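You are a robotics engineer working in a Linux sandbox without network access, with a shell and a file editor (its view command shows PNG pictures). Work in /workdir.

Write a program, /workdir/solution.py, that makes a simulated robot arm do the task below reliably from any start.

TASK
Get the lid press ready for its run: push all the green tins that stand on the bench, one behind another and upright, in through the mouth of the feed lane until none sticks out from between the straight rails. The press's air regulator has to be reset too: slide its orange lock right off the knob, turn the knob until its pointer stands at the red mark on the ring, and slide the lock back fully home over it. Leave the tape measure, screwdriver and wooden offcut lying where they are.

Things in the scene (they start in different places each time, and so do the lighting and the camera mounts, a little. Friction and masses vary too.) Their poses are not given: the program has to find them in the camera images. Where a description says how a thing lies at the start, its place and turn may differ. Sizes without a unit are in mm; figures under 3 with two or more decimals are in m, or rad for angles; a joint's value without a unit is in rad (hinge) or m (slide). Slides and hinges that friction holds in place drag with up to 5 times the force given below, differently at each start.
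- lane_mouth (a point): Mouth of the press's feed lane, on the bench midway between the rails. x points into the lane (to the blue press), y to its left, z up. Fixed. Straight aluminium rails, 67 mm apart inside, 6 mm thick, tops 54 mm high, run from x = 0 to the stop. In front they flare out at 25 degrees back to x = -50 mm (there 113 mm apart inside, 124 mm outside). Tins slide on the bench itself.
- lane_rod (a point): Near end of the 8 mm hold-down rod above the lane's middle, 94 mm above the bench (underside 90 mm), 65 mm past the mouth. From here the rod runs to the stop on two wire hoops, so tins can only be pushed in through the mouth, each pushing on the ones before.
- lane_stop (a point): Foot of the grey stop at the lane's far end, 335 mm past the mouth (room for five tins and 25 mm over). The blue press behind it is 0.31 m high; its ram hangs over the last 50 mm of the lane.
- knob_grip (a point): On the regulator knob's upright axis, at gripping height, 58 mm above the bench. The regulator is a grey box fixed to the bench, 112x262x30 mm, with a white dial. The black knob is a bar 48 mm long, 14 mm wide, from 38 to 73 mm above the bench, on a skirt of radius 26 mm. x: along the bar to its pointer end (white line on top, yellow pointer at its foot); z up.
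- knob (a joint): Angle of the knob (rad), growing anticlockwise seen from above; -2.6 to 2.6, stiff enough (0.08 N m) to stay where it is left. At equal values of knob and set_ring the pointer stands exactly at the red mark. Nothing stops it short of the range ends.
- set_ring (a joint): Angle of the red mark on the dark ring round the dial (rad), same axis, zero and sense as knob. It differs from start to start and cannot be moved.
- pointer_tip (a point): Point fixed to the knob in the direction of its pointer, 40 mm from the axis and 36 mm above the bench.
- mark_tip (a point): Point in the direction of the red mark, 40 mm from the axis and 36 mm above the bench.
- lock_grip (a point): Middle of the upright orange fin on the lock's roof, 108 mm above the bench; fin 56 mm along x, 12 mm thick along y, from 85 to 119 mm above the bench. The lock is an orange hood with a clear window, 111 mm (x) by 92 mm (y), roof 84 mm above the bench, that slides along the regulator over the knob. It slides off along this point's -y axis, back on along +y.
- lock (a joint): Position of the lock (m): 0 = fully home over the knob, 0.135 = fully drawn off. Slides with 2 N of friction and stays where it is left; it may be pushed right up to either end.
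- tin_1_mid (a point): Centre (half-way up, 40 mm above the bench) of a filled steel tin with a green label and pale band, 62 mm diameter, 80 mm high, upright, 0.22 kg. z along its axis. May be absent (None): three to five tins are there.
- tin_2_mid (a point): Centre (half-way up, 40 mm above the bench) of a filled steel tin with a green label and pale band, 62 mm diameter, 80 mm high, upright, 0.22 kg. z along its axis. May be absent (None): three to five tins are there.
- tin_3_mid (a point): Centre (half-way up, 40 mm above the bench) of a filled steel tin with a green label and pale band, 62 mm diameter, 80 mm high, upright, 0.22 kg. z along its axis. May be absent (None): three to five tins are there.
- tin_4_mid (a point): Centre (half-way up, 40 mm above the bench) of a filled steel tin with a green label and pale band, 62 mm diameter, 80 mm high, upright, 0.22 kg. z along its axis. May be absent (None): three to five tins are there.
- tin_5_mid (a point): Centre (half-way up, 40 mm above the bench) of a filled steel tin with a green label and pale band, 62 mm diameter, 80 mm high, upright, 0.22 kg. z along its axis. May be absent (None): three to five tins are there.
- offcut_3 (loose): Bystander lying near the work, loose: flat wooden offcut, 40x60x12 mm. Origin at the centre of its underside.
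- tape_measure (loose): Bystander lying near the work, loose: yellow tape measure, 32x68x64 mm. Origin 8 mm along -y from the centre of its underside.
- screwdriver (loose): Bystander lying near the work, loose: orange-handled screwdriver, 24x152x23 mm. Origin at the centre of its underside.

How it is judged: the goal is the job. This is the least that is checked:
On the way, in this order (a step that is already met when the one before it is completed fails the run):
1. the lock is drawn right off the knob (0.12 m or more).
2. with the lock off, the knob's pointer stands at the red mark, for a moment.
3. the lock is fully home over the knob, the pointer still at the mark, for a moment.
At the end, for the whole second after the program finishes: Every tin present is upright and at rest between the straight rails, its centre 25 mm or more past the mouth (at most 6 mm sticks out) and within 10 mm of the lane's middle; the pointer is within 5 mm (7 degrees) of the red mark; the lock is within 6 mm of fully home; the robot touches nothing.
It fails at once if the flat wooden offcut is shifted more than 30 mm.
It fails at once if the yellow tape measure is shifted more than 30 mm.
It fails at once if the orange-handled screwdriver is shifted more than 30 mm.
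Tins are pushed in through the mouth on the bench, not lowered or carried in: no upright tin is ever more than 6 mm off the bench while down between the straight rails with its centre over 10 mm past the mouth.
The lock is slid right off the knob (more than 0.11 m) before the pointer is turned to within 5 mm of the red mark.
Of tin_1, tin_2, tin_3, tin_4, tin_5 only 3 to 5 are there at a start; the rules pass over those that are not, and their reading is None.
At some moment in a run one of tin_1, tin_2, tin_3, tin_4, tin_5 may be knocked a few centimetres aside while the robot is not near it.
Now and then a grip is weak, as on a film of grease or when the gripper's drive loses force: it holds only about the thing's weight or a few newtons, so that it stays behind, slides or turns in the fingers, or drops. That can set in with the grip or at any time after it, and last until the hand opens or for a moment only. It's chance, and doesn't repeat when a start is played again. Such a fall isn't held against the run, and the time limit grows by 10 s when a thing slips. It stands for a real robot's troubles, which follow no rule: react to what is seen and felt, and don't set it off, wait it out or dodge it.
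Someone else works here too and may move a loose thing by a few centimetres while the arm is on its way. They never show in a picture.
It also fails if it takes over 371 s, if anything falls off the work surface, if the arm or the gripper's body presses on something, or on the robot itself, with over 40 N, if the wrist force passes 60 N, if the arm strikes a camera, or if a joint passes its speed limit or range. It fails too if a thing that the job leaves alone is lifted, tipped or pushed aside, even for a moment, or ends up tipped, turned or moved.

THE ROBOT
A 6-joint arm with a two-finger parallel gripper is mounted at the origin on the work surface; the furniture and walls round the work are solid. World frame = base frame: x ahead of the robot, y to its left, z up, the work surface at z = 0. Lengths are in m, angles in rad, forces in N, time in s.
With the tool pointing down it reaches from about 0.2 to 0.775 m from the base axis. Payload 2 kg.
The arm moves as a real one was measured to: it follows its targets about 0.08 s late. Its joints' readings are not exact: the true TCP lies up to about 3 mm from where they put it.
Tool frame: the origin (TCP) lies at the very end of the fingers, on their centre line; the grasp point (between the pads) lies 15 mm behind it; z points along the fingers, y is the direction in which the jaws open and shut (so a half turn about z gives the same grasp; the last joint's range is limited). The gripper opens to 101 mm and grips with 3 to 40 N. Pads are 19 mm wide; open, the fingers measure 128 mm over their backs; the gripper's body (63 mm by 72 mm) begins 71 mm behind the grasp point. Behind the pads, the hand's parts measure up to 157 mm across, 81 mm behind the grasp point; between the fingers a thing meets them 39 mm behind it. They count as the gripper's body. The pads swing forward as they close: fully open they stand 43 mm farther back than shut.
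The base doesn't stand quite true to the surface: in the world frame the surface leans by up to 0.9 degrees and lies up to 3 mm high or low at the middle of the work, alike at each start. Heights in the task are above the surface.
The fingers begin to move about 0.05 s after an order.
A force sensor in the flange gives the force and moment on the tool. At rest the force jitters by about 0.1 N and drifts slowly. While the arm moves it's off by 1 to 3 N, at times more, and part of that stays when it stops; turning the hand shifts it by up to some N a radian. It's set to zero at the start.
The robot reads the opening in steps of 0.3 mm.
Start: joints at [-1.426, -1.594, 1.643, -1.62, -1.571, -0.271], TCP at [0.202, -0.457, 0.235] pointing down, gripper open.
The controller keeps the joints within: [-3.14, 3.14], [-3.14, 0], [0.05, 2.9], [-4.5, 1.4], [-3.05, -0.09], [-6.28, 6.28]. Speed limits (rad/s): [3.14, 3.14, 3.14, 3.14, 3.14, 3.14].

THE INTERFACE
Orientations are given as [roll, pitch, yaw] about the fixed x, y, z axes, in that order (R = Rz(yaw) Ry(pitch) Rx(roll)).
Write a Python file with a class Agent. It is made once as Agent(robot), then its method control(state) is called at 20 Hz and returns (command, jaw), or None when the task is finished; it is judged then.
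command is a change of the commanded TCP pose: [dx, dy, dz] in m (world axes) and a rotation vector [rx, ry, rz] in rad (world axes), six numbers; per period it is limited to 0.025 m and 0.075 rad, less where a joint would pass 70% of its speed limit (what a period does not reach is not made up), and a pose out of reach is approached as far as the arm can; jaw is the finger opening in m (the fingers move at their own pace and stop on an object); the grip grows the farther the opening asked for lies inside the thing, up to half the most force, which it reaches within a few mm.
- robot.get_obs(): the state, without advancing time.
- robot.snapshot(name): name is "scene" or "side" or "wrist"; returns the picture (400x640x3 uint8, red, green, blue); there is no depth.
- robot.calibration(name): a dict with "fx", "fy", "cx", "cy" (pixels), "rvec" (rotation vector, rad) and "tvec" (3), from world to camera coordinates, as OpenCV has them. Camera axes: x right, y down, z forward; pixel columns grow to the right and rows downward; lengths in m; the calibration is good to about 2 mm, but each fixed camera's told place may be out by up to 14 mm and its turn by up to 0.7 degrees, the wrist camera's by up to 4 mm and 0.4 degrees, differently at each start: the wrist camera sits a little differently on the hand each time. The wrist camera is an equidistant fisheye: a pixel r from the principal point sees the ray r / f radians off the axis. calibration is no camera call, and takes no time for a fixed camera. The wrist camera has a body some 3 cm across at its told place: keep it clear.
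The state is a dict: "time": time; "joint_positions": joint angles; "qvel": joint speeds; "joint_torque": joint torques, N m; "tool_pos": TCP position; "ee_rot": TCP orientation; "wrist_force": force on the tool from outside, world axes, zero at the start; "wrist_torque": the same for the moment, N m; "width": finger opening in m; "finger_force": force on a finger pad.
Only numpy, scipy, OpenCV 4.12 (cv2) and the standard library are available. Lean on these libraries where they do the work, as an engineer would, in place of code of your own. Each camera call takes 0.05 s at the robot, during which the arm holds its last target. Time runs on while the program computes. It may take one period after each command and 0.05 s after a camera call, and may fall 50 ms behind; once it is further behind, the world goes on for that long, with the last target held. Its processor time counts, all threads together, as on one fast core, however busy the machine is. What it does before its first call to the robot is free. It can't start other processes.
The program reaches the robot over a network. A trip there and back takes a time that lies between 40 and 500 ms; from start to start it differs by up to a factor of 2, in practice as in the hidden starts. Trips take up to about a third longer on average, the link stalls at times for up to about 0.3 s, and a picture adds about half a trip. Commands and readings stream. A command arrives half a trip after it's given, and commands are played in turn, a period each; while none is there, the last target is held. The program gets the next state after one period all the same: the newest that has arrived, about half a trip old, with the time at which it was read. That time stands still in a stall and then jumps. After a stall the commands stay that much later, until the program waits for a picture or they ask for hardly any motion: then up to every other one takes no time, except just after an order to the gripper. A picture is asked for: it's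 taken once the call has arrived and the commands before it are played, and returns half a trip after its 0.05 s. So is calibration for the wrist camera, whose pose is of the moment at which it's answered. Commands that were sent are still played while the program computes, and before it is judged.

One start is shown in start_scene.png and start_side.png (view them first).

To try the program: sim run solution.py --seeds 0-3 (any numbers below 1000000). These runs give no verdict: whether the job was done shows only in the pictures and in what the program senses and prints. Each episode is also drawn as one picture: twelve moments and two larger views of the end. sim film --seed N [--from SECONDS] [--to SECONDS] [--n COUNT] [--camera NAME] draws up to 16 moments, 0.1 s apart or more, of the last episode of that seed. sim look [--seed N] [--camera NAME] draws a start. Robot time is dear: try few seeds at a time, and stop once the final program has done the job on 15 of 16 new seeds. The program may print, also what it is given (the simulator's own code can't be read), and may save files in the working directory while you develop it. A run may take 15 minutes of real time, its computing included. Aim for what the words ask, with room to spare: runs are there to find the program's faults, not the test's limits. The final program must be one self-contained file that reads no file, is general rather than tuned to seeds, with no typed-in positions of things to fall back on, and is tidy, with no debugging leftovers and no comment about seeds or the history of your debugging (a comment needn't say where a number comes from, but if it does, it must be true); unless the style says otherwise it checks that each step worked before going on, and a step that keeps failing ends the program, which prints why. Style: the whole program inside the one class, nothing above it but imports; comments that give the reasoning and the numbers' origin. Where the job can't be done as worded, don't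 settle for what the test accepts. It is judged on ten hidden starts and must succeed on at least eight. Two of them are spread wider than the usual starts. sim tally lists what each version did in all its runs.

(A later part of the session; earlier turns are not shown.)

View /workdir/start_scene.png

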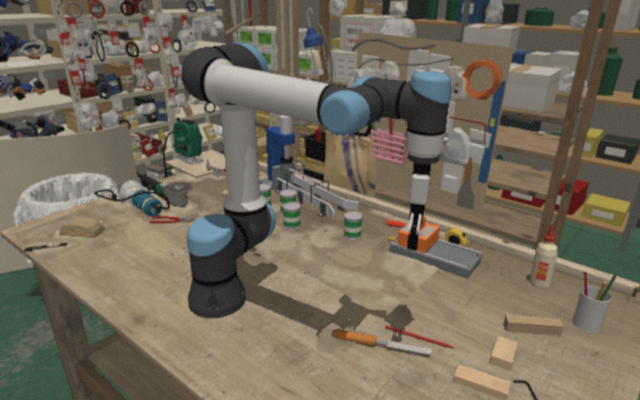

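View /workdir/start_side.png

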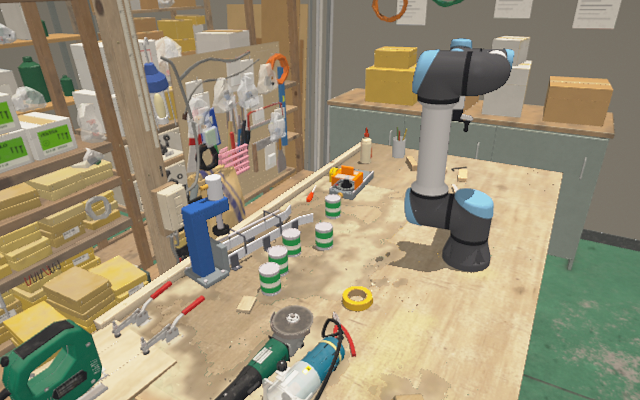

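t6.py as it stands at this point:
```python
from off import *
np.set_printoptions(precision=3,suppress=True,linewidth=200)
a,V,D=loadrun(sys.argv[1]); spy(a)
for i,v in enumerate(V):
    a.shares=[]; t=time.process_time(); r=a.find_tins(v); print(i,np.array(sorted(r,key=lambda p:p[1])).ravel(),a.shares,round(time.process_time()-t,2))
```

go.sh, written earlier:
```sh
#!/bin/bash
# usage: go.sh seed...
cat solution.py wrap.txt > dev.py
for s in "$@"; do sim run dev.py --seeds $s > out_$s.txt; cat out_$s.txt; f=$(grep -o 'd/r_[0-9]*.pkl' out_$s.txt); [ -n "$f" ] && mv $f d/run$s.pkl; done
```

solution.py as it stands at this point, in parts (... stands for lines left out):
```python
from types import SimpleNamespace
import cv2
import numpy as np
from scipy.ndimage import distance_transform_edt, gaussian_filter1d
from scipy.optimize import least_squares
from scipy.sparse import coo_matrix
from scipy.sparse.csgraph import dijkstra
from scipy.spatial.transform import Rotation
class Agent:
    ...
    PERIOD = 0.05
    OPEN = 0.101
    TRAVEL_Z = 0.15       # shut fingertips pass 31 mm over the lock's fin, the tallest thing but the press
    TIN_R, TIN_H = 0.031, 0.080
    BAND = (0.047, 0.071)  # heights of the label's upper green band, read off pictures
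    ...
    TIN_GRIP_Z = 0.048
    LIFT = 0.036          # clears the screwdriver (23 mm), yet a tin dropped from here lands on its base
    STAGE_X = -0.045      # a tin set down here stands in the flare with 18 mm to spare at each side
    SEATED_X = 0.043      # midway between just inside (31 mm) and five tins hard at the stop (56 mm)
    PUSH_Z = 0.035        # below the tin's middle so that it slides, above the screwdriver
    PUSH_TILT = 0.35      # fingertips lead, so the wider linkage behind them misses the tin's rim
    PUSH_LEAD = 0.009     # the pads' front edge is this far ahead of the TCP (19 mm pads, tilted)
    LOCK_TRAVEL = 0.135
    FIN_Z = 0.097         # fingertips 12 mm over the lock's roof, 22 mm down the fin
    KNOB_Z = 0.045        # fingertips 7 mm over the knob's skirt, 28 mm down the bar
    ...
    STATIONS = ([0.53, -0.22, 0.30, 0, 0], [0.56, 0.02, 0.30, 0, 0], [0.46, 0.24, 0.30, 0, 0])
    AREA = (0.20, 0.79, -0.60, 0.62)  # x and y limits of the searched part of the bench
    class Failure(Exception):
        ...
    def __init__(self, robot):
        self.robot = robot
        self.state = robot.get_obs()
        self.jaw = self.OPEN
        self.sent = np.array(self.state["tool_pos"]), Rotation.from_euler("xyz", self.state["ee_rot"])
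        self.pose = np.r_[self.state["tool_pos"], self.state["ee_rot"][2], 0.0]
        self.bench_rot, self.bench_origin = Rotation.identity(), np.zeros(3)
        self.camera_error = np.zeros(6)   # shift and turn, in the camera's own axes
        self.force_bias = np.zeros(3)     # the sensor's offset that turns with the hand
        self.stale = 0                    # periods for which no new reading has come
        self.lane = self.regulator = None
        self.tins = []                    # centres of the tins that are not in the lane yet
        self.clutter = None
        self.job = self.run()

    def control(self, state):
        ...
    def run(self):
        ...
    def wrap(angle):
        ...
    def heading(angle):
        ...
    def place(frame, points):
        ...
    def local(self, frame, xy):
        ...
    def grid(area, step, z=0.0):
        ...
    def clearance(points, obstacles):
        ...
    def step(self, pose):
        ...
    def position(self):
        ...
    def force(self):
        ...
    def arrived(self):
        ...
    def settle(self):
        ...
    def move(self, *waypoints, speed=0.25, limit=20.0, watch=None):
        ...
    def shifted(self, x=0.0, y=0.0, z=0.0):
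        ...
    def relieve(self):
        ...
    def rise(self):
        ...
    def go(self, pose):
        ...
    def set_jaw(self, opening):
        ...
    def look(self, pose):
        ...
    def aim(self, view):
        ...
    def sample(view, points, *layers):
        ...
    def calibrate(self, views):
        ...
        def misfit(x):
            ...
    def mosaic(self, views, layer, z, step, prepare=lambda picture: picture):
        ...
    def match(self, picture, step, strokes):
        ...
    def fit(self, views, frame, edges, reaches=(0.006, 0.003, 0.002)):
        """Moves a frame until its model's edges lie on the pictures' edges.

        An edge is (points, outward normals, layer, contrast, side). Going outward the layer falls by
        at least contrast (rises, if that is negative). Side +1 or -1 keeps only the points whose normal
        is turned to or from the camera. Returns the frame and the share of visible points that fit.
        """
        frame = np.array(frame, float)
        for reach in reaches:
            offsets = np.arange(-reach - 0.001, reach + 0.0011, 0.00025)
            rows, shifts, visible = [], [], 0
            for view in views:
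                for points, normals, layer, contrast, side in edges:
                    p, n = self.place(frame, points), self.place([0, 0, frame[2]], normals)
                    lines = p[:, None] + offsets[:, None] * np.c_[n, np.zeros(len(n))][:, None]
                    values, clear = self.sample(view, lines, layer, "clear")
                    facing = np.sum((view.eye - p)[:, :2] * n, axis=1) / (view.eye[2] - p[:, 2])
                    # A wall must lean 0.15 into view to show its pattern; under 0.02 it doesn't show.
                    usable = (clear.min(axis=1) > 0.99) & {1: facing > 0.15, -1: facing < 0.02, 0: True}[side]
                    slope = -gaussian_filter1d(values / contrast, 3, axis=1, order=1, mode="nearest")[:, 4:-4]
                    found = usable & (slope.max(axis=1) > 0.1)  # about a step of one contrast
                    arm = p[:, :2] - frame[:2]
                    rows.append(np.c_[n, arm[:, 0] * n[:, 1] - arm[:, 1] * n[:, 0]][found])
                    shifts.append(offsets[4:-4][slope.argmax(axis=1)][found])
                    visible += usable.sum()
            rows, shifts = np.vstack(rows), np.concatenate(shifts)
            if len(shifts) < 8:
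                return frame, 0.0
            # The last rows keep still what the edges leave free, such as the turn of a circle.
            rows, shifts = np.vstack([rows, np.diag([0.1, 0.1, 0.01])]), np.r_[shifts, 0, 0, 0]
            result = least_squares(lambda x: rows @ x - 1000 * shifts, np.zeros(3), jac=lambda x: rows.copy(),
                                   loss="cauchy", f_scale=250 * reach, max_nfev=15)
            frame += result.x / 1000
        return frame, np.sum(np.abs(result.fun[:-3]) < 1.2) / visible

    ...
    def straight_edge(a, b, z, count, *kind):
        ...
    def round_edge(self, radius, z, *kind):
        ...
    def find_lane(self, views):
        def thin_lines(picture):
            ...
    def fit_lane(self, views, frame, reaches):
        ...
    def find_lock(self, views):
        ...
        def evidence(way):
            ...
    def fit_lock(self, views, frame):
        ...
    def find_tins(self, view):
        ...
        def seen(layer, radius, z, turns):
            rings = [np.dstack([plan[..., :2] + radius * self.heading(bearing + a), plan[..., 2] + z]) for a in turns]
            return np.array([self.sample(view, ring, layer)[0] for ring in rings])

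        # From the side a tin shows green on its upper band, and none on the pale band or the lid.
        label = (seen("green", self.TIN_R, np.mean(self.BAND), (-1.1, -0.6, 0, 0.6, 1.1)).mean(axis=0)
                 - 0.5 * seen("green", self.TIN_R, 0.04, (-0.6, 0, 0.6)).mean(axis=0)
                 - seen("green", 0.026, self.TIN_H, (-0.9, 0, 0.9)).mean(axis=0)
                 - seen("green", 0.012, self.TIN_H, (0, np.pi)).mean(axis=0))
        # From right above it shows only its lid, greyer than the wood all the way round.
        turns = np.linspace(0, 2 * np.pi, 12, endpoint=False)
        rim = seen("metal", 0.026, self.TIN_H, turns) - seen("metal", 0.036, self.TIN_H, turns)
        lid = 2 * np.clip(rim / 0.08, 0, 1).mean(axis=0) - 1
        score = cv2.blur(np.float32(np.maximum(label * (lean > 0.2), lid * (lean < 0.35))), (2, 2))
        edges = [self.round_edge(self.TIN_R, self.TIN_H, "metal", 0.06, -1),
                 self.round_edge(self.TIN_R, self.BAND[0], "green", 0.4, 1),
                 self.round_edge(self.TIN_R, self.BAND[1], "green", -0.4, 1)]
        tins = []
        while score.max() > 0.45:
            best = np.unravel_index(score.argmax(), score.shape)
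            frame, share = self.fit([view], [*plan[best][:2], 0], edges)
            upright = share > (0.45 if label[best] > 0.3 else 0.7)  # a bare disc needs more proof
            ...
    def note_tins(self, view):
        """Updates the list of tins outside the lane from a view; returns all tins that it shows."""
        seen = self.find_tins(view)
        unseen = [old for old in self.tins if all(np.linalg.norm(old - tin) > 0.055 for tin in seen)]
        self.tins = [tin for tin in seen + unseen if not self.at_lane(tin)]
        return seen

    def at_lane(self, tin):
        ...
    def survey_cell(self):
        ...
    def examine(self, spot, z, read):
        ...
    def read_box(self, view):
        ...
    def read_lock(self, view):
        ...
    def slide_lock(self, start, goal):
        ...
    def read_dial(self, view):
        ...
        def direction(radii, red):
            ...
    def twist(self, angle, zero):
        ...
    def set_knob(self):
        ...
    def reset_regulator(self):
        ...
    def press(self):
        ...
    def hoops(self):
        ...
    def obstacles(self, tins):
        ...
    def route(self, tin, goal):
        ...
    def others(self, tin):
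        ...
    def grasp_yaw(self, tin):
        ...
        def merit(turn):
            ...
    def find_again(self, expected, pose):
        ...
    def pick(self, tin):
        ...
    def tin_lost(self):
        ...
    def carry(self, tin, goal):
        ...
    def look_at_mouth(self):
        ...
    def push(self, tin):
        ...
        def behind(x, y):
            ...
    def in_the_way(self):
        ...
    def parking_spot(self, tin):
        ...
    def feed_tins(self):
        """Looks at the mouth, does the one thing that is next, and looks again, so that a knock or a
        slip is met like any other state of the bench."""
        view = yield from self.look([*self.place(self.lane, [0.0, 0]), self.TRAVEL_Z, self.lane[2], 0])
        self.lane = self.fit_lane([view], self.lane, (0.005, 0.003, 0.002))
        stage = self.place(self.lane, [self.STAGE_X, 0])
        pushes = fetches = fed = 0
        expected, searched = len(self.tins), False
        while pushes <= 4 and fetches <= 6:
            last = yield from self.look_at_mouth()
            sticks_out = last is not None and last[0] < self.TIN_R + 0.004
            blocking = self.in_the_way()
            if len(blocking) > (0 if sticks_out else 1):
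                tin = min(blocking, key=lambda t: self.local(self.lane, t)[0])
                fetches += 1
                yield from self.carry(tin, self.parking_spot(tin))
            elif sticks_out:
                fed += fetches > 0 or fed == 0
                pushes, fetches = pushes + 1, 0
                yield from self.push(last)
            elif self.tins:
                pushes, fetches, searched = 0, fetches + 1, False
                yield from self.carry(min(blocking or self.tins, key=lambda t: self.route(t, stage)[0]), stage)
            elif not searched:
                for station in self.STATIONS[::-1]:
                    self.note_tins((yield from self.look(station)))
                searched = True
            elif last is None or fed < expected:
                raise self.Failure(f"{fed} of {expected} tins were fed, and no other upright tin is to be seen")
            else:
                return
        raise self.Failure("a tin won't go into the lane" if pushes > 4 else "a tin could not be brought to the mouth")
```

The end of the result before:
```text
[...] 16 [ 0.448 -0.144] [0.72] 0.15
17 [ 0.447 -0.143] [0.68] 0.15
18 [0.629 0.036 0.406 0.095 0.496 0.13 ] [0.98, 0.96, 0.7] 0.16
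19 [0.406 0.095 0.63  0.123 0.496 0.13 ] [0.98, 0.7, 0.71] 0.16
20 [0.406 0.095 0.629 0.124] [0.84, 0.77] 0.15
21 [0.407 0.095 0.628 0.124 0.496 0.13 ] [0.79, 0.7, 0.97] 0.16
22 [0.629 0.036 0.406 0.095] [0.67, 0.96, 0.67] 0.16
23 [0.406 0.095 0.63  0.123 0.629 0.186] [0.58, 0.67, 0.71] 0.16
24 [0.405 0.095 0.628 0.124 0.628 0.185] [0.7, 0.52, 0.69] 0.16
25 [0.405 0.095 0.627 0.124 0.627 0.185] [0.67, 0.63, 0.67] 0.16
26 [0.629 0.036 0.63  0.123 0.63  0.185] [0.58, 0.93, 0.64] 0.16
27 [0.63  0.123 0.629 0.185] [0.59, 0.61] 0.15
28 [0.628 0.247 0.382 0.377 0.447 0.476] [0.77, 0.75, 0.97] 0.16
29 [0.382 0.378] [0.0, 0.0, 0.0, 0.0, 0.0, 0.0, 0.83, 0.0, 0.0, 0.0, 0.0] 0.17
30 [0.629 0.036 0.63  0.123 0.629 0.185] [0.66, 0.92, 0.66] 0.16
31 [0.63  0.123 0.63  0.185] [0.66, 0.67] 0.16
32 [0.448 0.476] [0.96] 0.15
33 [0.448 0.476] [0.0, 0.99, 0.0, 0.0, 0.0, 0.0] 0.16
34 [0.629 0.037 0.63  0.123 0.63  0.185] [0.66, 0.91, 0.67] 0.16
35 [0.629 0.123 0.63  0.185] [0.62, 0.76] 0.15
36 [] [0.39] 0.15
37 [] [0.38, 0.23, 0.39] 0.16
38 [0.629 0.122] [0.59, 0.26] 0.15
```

```bash
cd /workdir; python3 - <<'E'
t=open('solution.py').read()
def rep(a,b):
    global t
    assert t.count(a)==1,(t.count(a),a)
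    t=t.replace(a,b)
rep("upright = share > (0.45 if label[best] > 0.3 else 0.7)  # a bare disc needs more proof","upright = share > 0.7 - 0.35 * max(label[best], 0)  # a bare disc needs more proof")
rep("# A wall must lean 0.15 into","# A wall must lean 0.25 into"); rep("1: facing > 0.15","1: facing > 0.25")
rep("        self.clutter = None\n","        self.tin_count = 0                # the most tins seen in one picture\n        self.clutter = None               # where coloured tools lie on the bench\n")
rep("        unseen = [old","        self.tin_count = max(self.tin_count, len(seen))\n        unseen = [old")
rep("expected, searched = len(self.tins), False","searched = False")
rep("fed < expected","fed < self.tin_count"); rep("{expected} tins","{self.tin_count} tins")
open('solution.py','w').write(t)
E
python3 off.py | grep -v '^    ' | sed 's/\[[ 0-9.-]*\] \[/[/' | tr '\n' ' '; python3 t6.py 1 | sed 's/\[[ 0-9.-]*\] \[/[/'| tr '\n' ' '; echo; ./go.sh 8 36 22
```

```text
s1 [-0.0003 -0.0086  0.    ] [ 0.     -0.     -0.0048] 0.393032748 lane [0.6292 0.0806 1.5667] 0.76 0.5821896340000001 lock [ 0.493  -0.37   -0.1489] 0.9 0.288739611 [0.71, 0.8, 0.82, 0.76, 0.69, 0.08] 0.18 [0.81, 0.81, 0.9, 0.72, 0.8] 0.18 [0.78, 0.84, 0.83, 0.87, 0.89] 0.17 [0.82, 0.7, 0.98, 0.9, 0.0, 0.0] 0.18 [0.63, 0.82] 0.15 [0.78] 0.14 [0.84, 0.47, 0.86, 0.82] 0.17 [0.73] 0.15 s8 [-0.0008 -0.0098  0.    ] [ 0.     -0.     -0.0054] 0.3224353950000003 lane [ 0.6196 -0.0189  1.5328] 0.83 0.5657331169999997 lock [ 0.4802 -0.3664 -0.1131] 0.93 0.2792514170000002 [0.68, 0.7, 0.59] 0.15 [0.85, 0.71, 0.73] 0.15 [0.65, 0.86, 0.45] 0.15 [0.86, 1.0] 0.15 [0.82] 0.14 [] 0.13 [0.8, 0.56, 0.0] 0.15 [0.39, 0.24] 0.15 s14 [-0.0005 -0.0166  0.    ] [ 0.0001 -0.     -0.0077] 0.32141710099999976 lane [ 0.6497 -0.0011  1.5464] 0.8 0.5743472499999998 lock [ 0.5608 -0.2917  0.172 ] 0.77 0.2808849380000007 [0.79, 0.85, 0.79, 0.69] 0.15 [0.85, 0.87, 0.96, 1.0] 0.15 [0.92, 0.91, 0.9, 0.94] 0.15 [0.87, 0.61] 0.15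 [0.91, 0.68] 0.15 [0.47] 0.14 [0.71, 0.87, 0.83, 1.0] 0.15 [0.74, 1.0] 0.14 0 [0.8, 0.82, 0.0] 0.17 1 [0.64, 0.73, 0.77, 0.79, 0.85, 0.1] 0.18 2 [0.72, 0.8, 0.85, 0.74, 0.74] 0.18 3 [0.95, 0.86, 0.78, 0.77, 0.81] 0.17 4 [0.89, 0.85] 0.15 5 [0.87, 0.81, 0.8, 0.33] 0.17 6 [0.86, 0.86, 0.8, 0.0, 0.4, 0.37] 0.18 7 [0.79, 0.86] 0.16 8 [0.87, 0.88, 0.37, 0.12] 0.17 9 [0.82, 0.86, 0.32, 0.24, 0.0, 0.14] 0.18 10 [0.93, 0.69] 0.16 11 [0.79, 0.85, 0.82, 0.0] 0.16 12 [0.0, 0.83, 0.69, 0.0, 0.0] 0.16 13 [1.0, 0.61] 0.15 14 [0.76, 1.0] 0.16 15 [1.0, 0.61] 0.16 16 [0.86] 0.15 17 [0.63] 0.15 18 [0.98, 0.99, 0.6] 0.16 19 [0.98, 0.6, 0.72] 0.16 20 [0.9, 0.79] 0.15 21 [0.79, 0.68, 1.0] 0.16 22 [0.63, 0.97, 0.65] 0.16 23 [0.55, 0.63, 0.72] 0.16 24 [0.74, 0.58, 0.8] 0.16 25 [0.7, 0.61, 0.64] 0.16 26 [0.57, 0.99, 0.65] 0.16 27 [0.55, 0.54] 0.16 28 [1.0, 0.76, 0.83] 0.17 29 [0.0, 0.0, 0.0, 0.0, 0.0, 0.0, 0.81, 0.0, 0.0, 0.0, 0.0] 0.18 30 [0.64, 0.94, 0.7] 0.16 31 [0.53, 0.59] 0.15 32 [0.87] 0.15 33 [0.0, 1.0, 0.0, 0.0, 0.0, 0.0] 0.17 34 [0.53, 0.96, 0.6] 0.17 35 [0.6, 0.72] 0.16 36 [0.36] 0.16 37 [0.34, 0.14, 0.29] 0.17 38 [0.61, 0.24] 0.16 
seed 8: ran (93.04 s, 5.12 s of it while the program computed)
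  peaks (forces smoothed over 0.04 s; joint_speed as a share of its limit): {'wrist_N': 21.97, 'joint_speed': 0.46}; upsets: ['tin_5 knocked at 16.1 s']
  printed:
    12.2 cal [ 0.0013 -0.0006 -0.0003  0.0004 -0.0022 -0.0052] [-0.0002 -0.0109  0.    ] [ 0.     -0.     -0.0061] bias [2.5904 3.8184 0.    ] 
     lane [ 0.6195 -0.0193  1.5313] reg [ 0.4799 -0.3665 -0.1141] tins [0.417  0.116  0.4356 0.4613 0.3495 0.2549]
    17.2 read_box v5 0.4808 -0.3665 -0.1231
    18.4 read_lock v6 0.0012 [ 0.4799 -0.3675]
    27.6   cut [ 0.4628 -0.5061  0.097  -0.1231  0.    ] F [ 9.5 17.8  5.6] w 0.0162 0.004
    29.4 read_lock v7 0.1348 [ 0.465  -0.5004]
    31.2 read_dial v8 -1.6484 -0.0997
    42.3 read_dial v9 -0.0887 -0.1042
    44.3 read_lock v10 0.1349 [ 0.465  -0.5003]
    53.4   cut [ 0.4823 -0.3607  0.097  -0.1231  0.    ] F [-6.  -9.9 -4.4] w 0.0162 0.004
    55.0 read_lock v11 -0.0 [ 0.4801 -0.3662]
    59.6 mouth v13 None left 3
    62.1 pick [0.4163 0.1174] [0.4163 0.1174 0.12   1.5301] False 0.1008 0.0
    64.3 mouth v15 None left 3
    66.7 pick [0.4162 0.1174] [0.4162 0.1174 0.12   1.5301] False 0.1008 0.0
    69.0 mouth v17 None left 3
    71.3 pick [0.4163 0.1175] [0.4163 0.1175 0.12   1.5301] False 0.1008 0.0
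    73.6 mouth v19 None left 3
    76.1 pick [0.4163 0.1175] [0.4163 0.1175 0.12   1.5301] False 0.1008 0.0
    78.3 mouth v21 None left 3
    80.7 pick [0.4163 0.1175] [0.4163 0.1175 0.12   1.5301] False 0.1008 0.0
    83.0 mouth v23 None left 3
    85.3 pick [0.4163 0.1175] [0.4163 0.1175 0.12   1.5301] False 0.1008 0.0
    87.6 mouth v25 None left 3
    90.1 pick [0.4163 0.1174] [0.4163 0.1174 0.12   1.5301] False 0.1008 0.0
    Stopped: a tin could not be brought to the mouth
    LOG d/r_1799223656.pkl
seed 8 drawn, picture: /workdir/pics/film_7_8.png
1 run
seed 36: ran (115.44 s, 6.5 s of it while the program computed)
  peaks (forces smoothed over 0.04 s; joint_speed as a share of its limit): {'wrist_N': 15.1, 'joint_speed': 0.46}; upsets: ['tin_3 knocked at 57.9 s']
  printed:
    12.3 cal [-0.0021 -0.0001 -0.0003 -0.0056  0.0021 -0.0002] [-0.0001 -0.0114  0.    ] [ 0.     -0.     -0.0086] bias [1.9945 0.6077 0.    ] 
     lane [0.6237 0.0513 1.4466] reg [ 0.5773 -0.3619  0.2397] tins [ 0.4838  0.0221  0.5124 -0.1158  0.5224  0.2131  0.5222  0.31    0.3829  0.4409]
    17.2 read_box v5 0.5774 -0.3592 0.2393
    18.3 read_lock v6 0.0029 [ 0.5774 -0.3622]
    27.1   cut [ 0.6098 -0.4949  0.097   0.2393  0.    ] F [-3.4 11.   5.6] w 0.0162 0.004
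    28.9 read_lock v7 0.1352 [ 0.6093 -0.4905]
    30.8 read_dial v8 -1.9685 -0.004
    43.4 read_dial v9 -0.0039 -0.0075
    45.3 read_lock v10 0.1352 [ 0.6092 -0.4906]
    53.9   cut [ 0.5762 -0.3553  0.097   0.2393  0.    ] F [ 0.1 -6.  -4.9] w 0.0162 0.004
    55.5 read_lock v11 0.0002 [ 0.5766 -0.3595]
    60.2 mouth v13 None left 5
    69.5 pick [ 0.5124 -0.1158] [ 0.5061 -0.16    0.048   1.4475] True 0.0613 21.6
    77.7 mouth v17 [-0.0451 -0.    ] left 4
    88.5 mouth v18 [ 0.042 -0.   ] left 4
    90.4 pick [0.4834 0.0223] [0.4834 0.0223 0.12   1.4475] False 0.1008 0.0
    92.1 mouth v20 [ 0.042  -0.0001] left 4
    93.9 pick [0.4834 0.0222] [0.4834 0.0222 0.12   1.4475] False 0.1008 0.0
    95.7 mouth v22 [ 0.0418 -0.0001] left 4
    97.7 pick [0.4834 0.0223] [0.4834 0.0223 0.12   1.4475] False 0.1008 0.0
    99.6 mouth v24 [0.042 0.   ] left 4
    101.3 pick [0.4834 0.0223] [0.4834 0.0223 0.12   1.4475] False 0.1008 0.0
    103.1 mouth v26 [ 0.042 -0.   ] left 4
    104.9 pick [0.4833 0.0223] [0.4833 0.0223 0.12   1.4475] False 0.1008 0.0
    106.8 mouth v28 [0.042 0.   ] left 4
    108.6 pick [0.4834 0.0223] [0.4834 0.0223 0.12   1.4475] False 0.1008 0.0
    110.4 mouth v30 [0.0419 0.    ] left 4
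    112.3 pick [0.4834 0.0222] [0.4834 0.0222 0.12   1.4475] False 0.1008 0.0
    Stopped: a tin could not be brought to the mouth
    LOG d/r_1799223782.pkl
seed 36 drawn, picture: /workdir/pics/film_8_36.png
1 run
seed 22: ran (245.6 s, 9.79 s of it while the program computed)
  peaks (forces smoothed over 0.04 s; joint_speed as a share of its limit): {'wrist_N': 33.67, 'joint_speed': 0.46}
  printed:
    12.4 cal [-0.0008 -0.0016 -0.0007 -0.0032 -0.0007  0.0014] [-0.0006 -0.0115  0.    ] [ 0.     -0.     -0.0082] bias [0.6845 1.2898 0.    ] 
     lane [0.6266 0.0163 1.5021] reg [ 0.5021 -0.2473  0.0553] tins [ 0.4467  0.0449  0.571  -0.0943  0.5136  0.2325  0.3482  0.3321  0.4324  0.2968]
    17.2 read_box v5 0.5011 -0.2461 0.0523
    18.3 read_lock v6 0.0009 [ 0.5017 -0.247 ]
    27.4   cut [ 0.509  -0.3867  0.097   0.0523  0.    ] F [-1.2 14.3  7.5] w 0.0162 0.004
    29.0 read_lock v7 0.1352 [ 0.509  -0.3811]
    30.9 read_dial v8 -1.5915 0.33
    42.8 read_dial v9 0.343 0.3307
    44.6 read_lock v10 0.135 [ 0.5088 -0.3812]
    53.5   cut [ 0.5015 -0.2412  0.097   0.0523  0.    ] F [  1.4 -14.   -6.1] w 0.0162 0.004
    55.1 read_lock v11 -0.0001 [ 0.5015 -0.2464]
    59.3 mouth v13 None left 5
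    66.1 pick [ 0.5706 -0.0943] [ 0.5708 -0.0946  0.048   1.5016] True 0.0613 22.4
    66.8   cut [ 0.5708 -0.0946  0.084   1.5016  0.    ] F [ 1.2 -0.   1. ] w 0.0531 0.08
    A tin slipped out of the fingers; looking for it again.
    71.1 mouth v17 None left 5
    77.9 pick [ 0.5703 -0.0944] [ 0.5704 -0.0947  0.048   1.5016] True 0.0613 22.6
    85.0 mouth v20 [-0.0448  0.0004] left 4
    95.5 mouth v21 [0.0421 0.0005] left 4
    102.4 pick [0.4465 0.0456] [0.4447 0.0448 0.048  1.5016] True 0.0613 20.8
    111.4 mouth v24 [-0.0447  0.0004] left 3
    121.9 mouth v25 [0.0422 0.0003] left 3
    129.4 pick [0.5136 0.2325] [0.5133 0.2329 0.048  2.5488] True 0.0613 23.0
    140.1 mouth v28 [-0.0443  0.0008] left 2
    150.9 mouth v29 [0.0418 0.0004] left 2
    153.7 pick [0.4312 0.297 ] [0.4312 0.297  0.12   2.287 ] False 0.1008 0.0
    156.4 mouth v31 [0.042  0.0003] left 1
    164.4 pick [0.3484 0.3324] [0.3479 0.3318 0.048  1.5016] True 0.0613 21.3
    176.3 mouth v34 [-0.0441  0.0008] left 1
    187.0 mouth v35 [ 0.105 -0.   ] left 1
    189.8 pick [0.4314 0.2965] [0.4314 0.2965 0.12   1.5016] False 0.1008 0.0
    192.5 mouth v37 [0.0419 0.0004] left 0
    203.0 mouth v41 [0.0421 0.0004] left 1
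    210.8 pick [0.4321 0.296 ] [0.4314 0.2967 0.048  1.5016] True 0.0613 21.8
    222.3 mouth v44 [-0.0446 -0.0008] left 0
    232.8 mouth v45 [0.0416 0.0003] left 0
    243.3 mouth v49 [0.0418 0.0006] left 0
    Done: regulator reset and all tins in the lane.
    LOG d/r_1799224072.pkl
seed 22 drawn, picture: /workdir/pics/film_9_22.png
1 run
```

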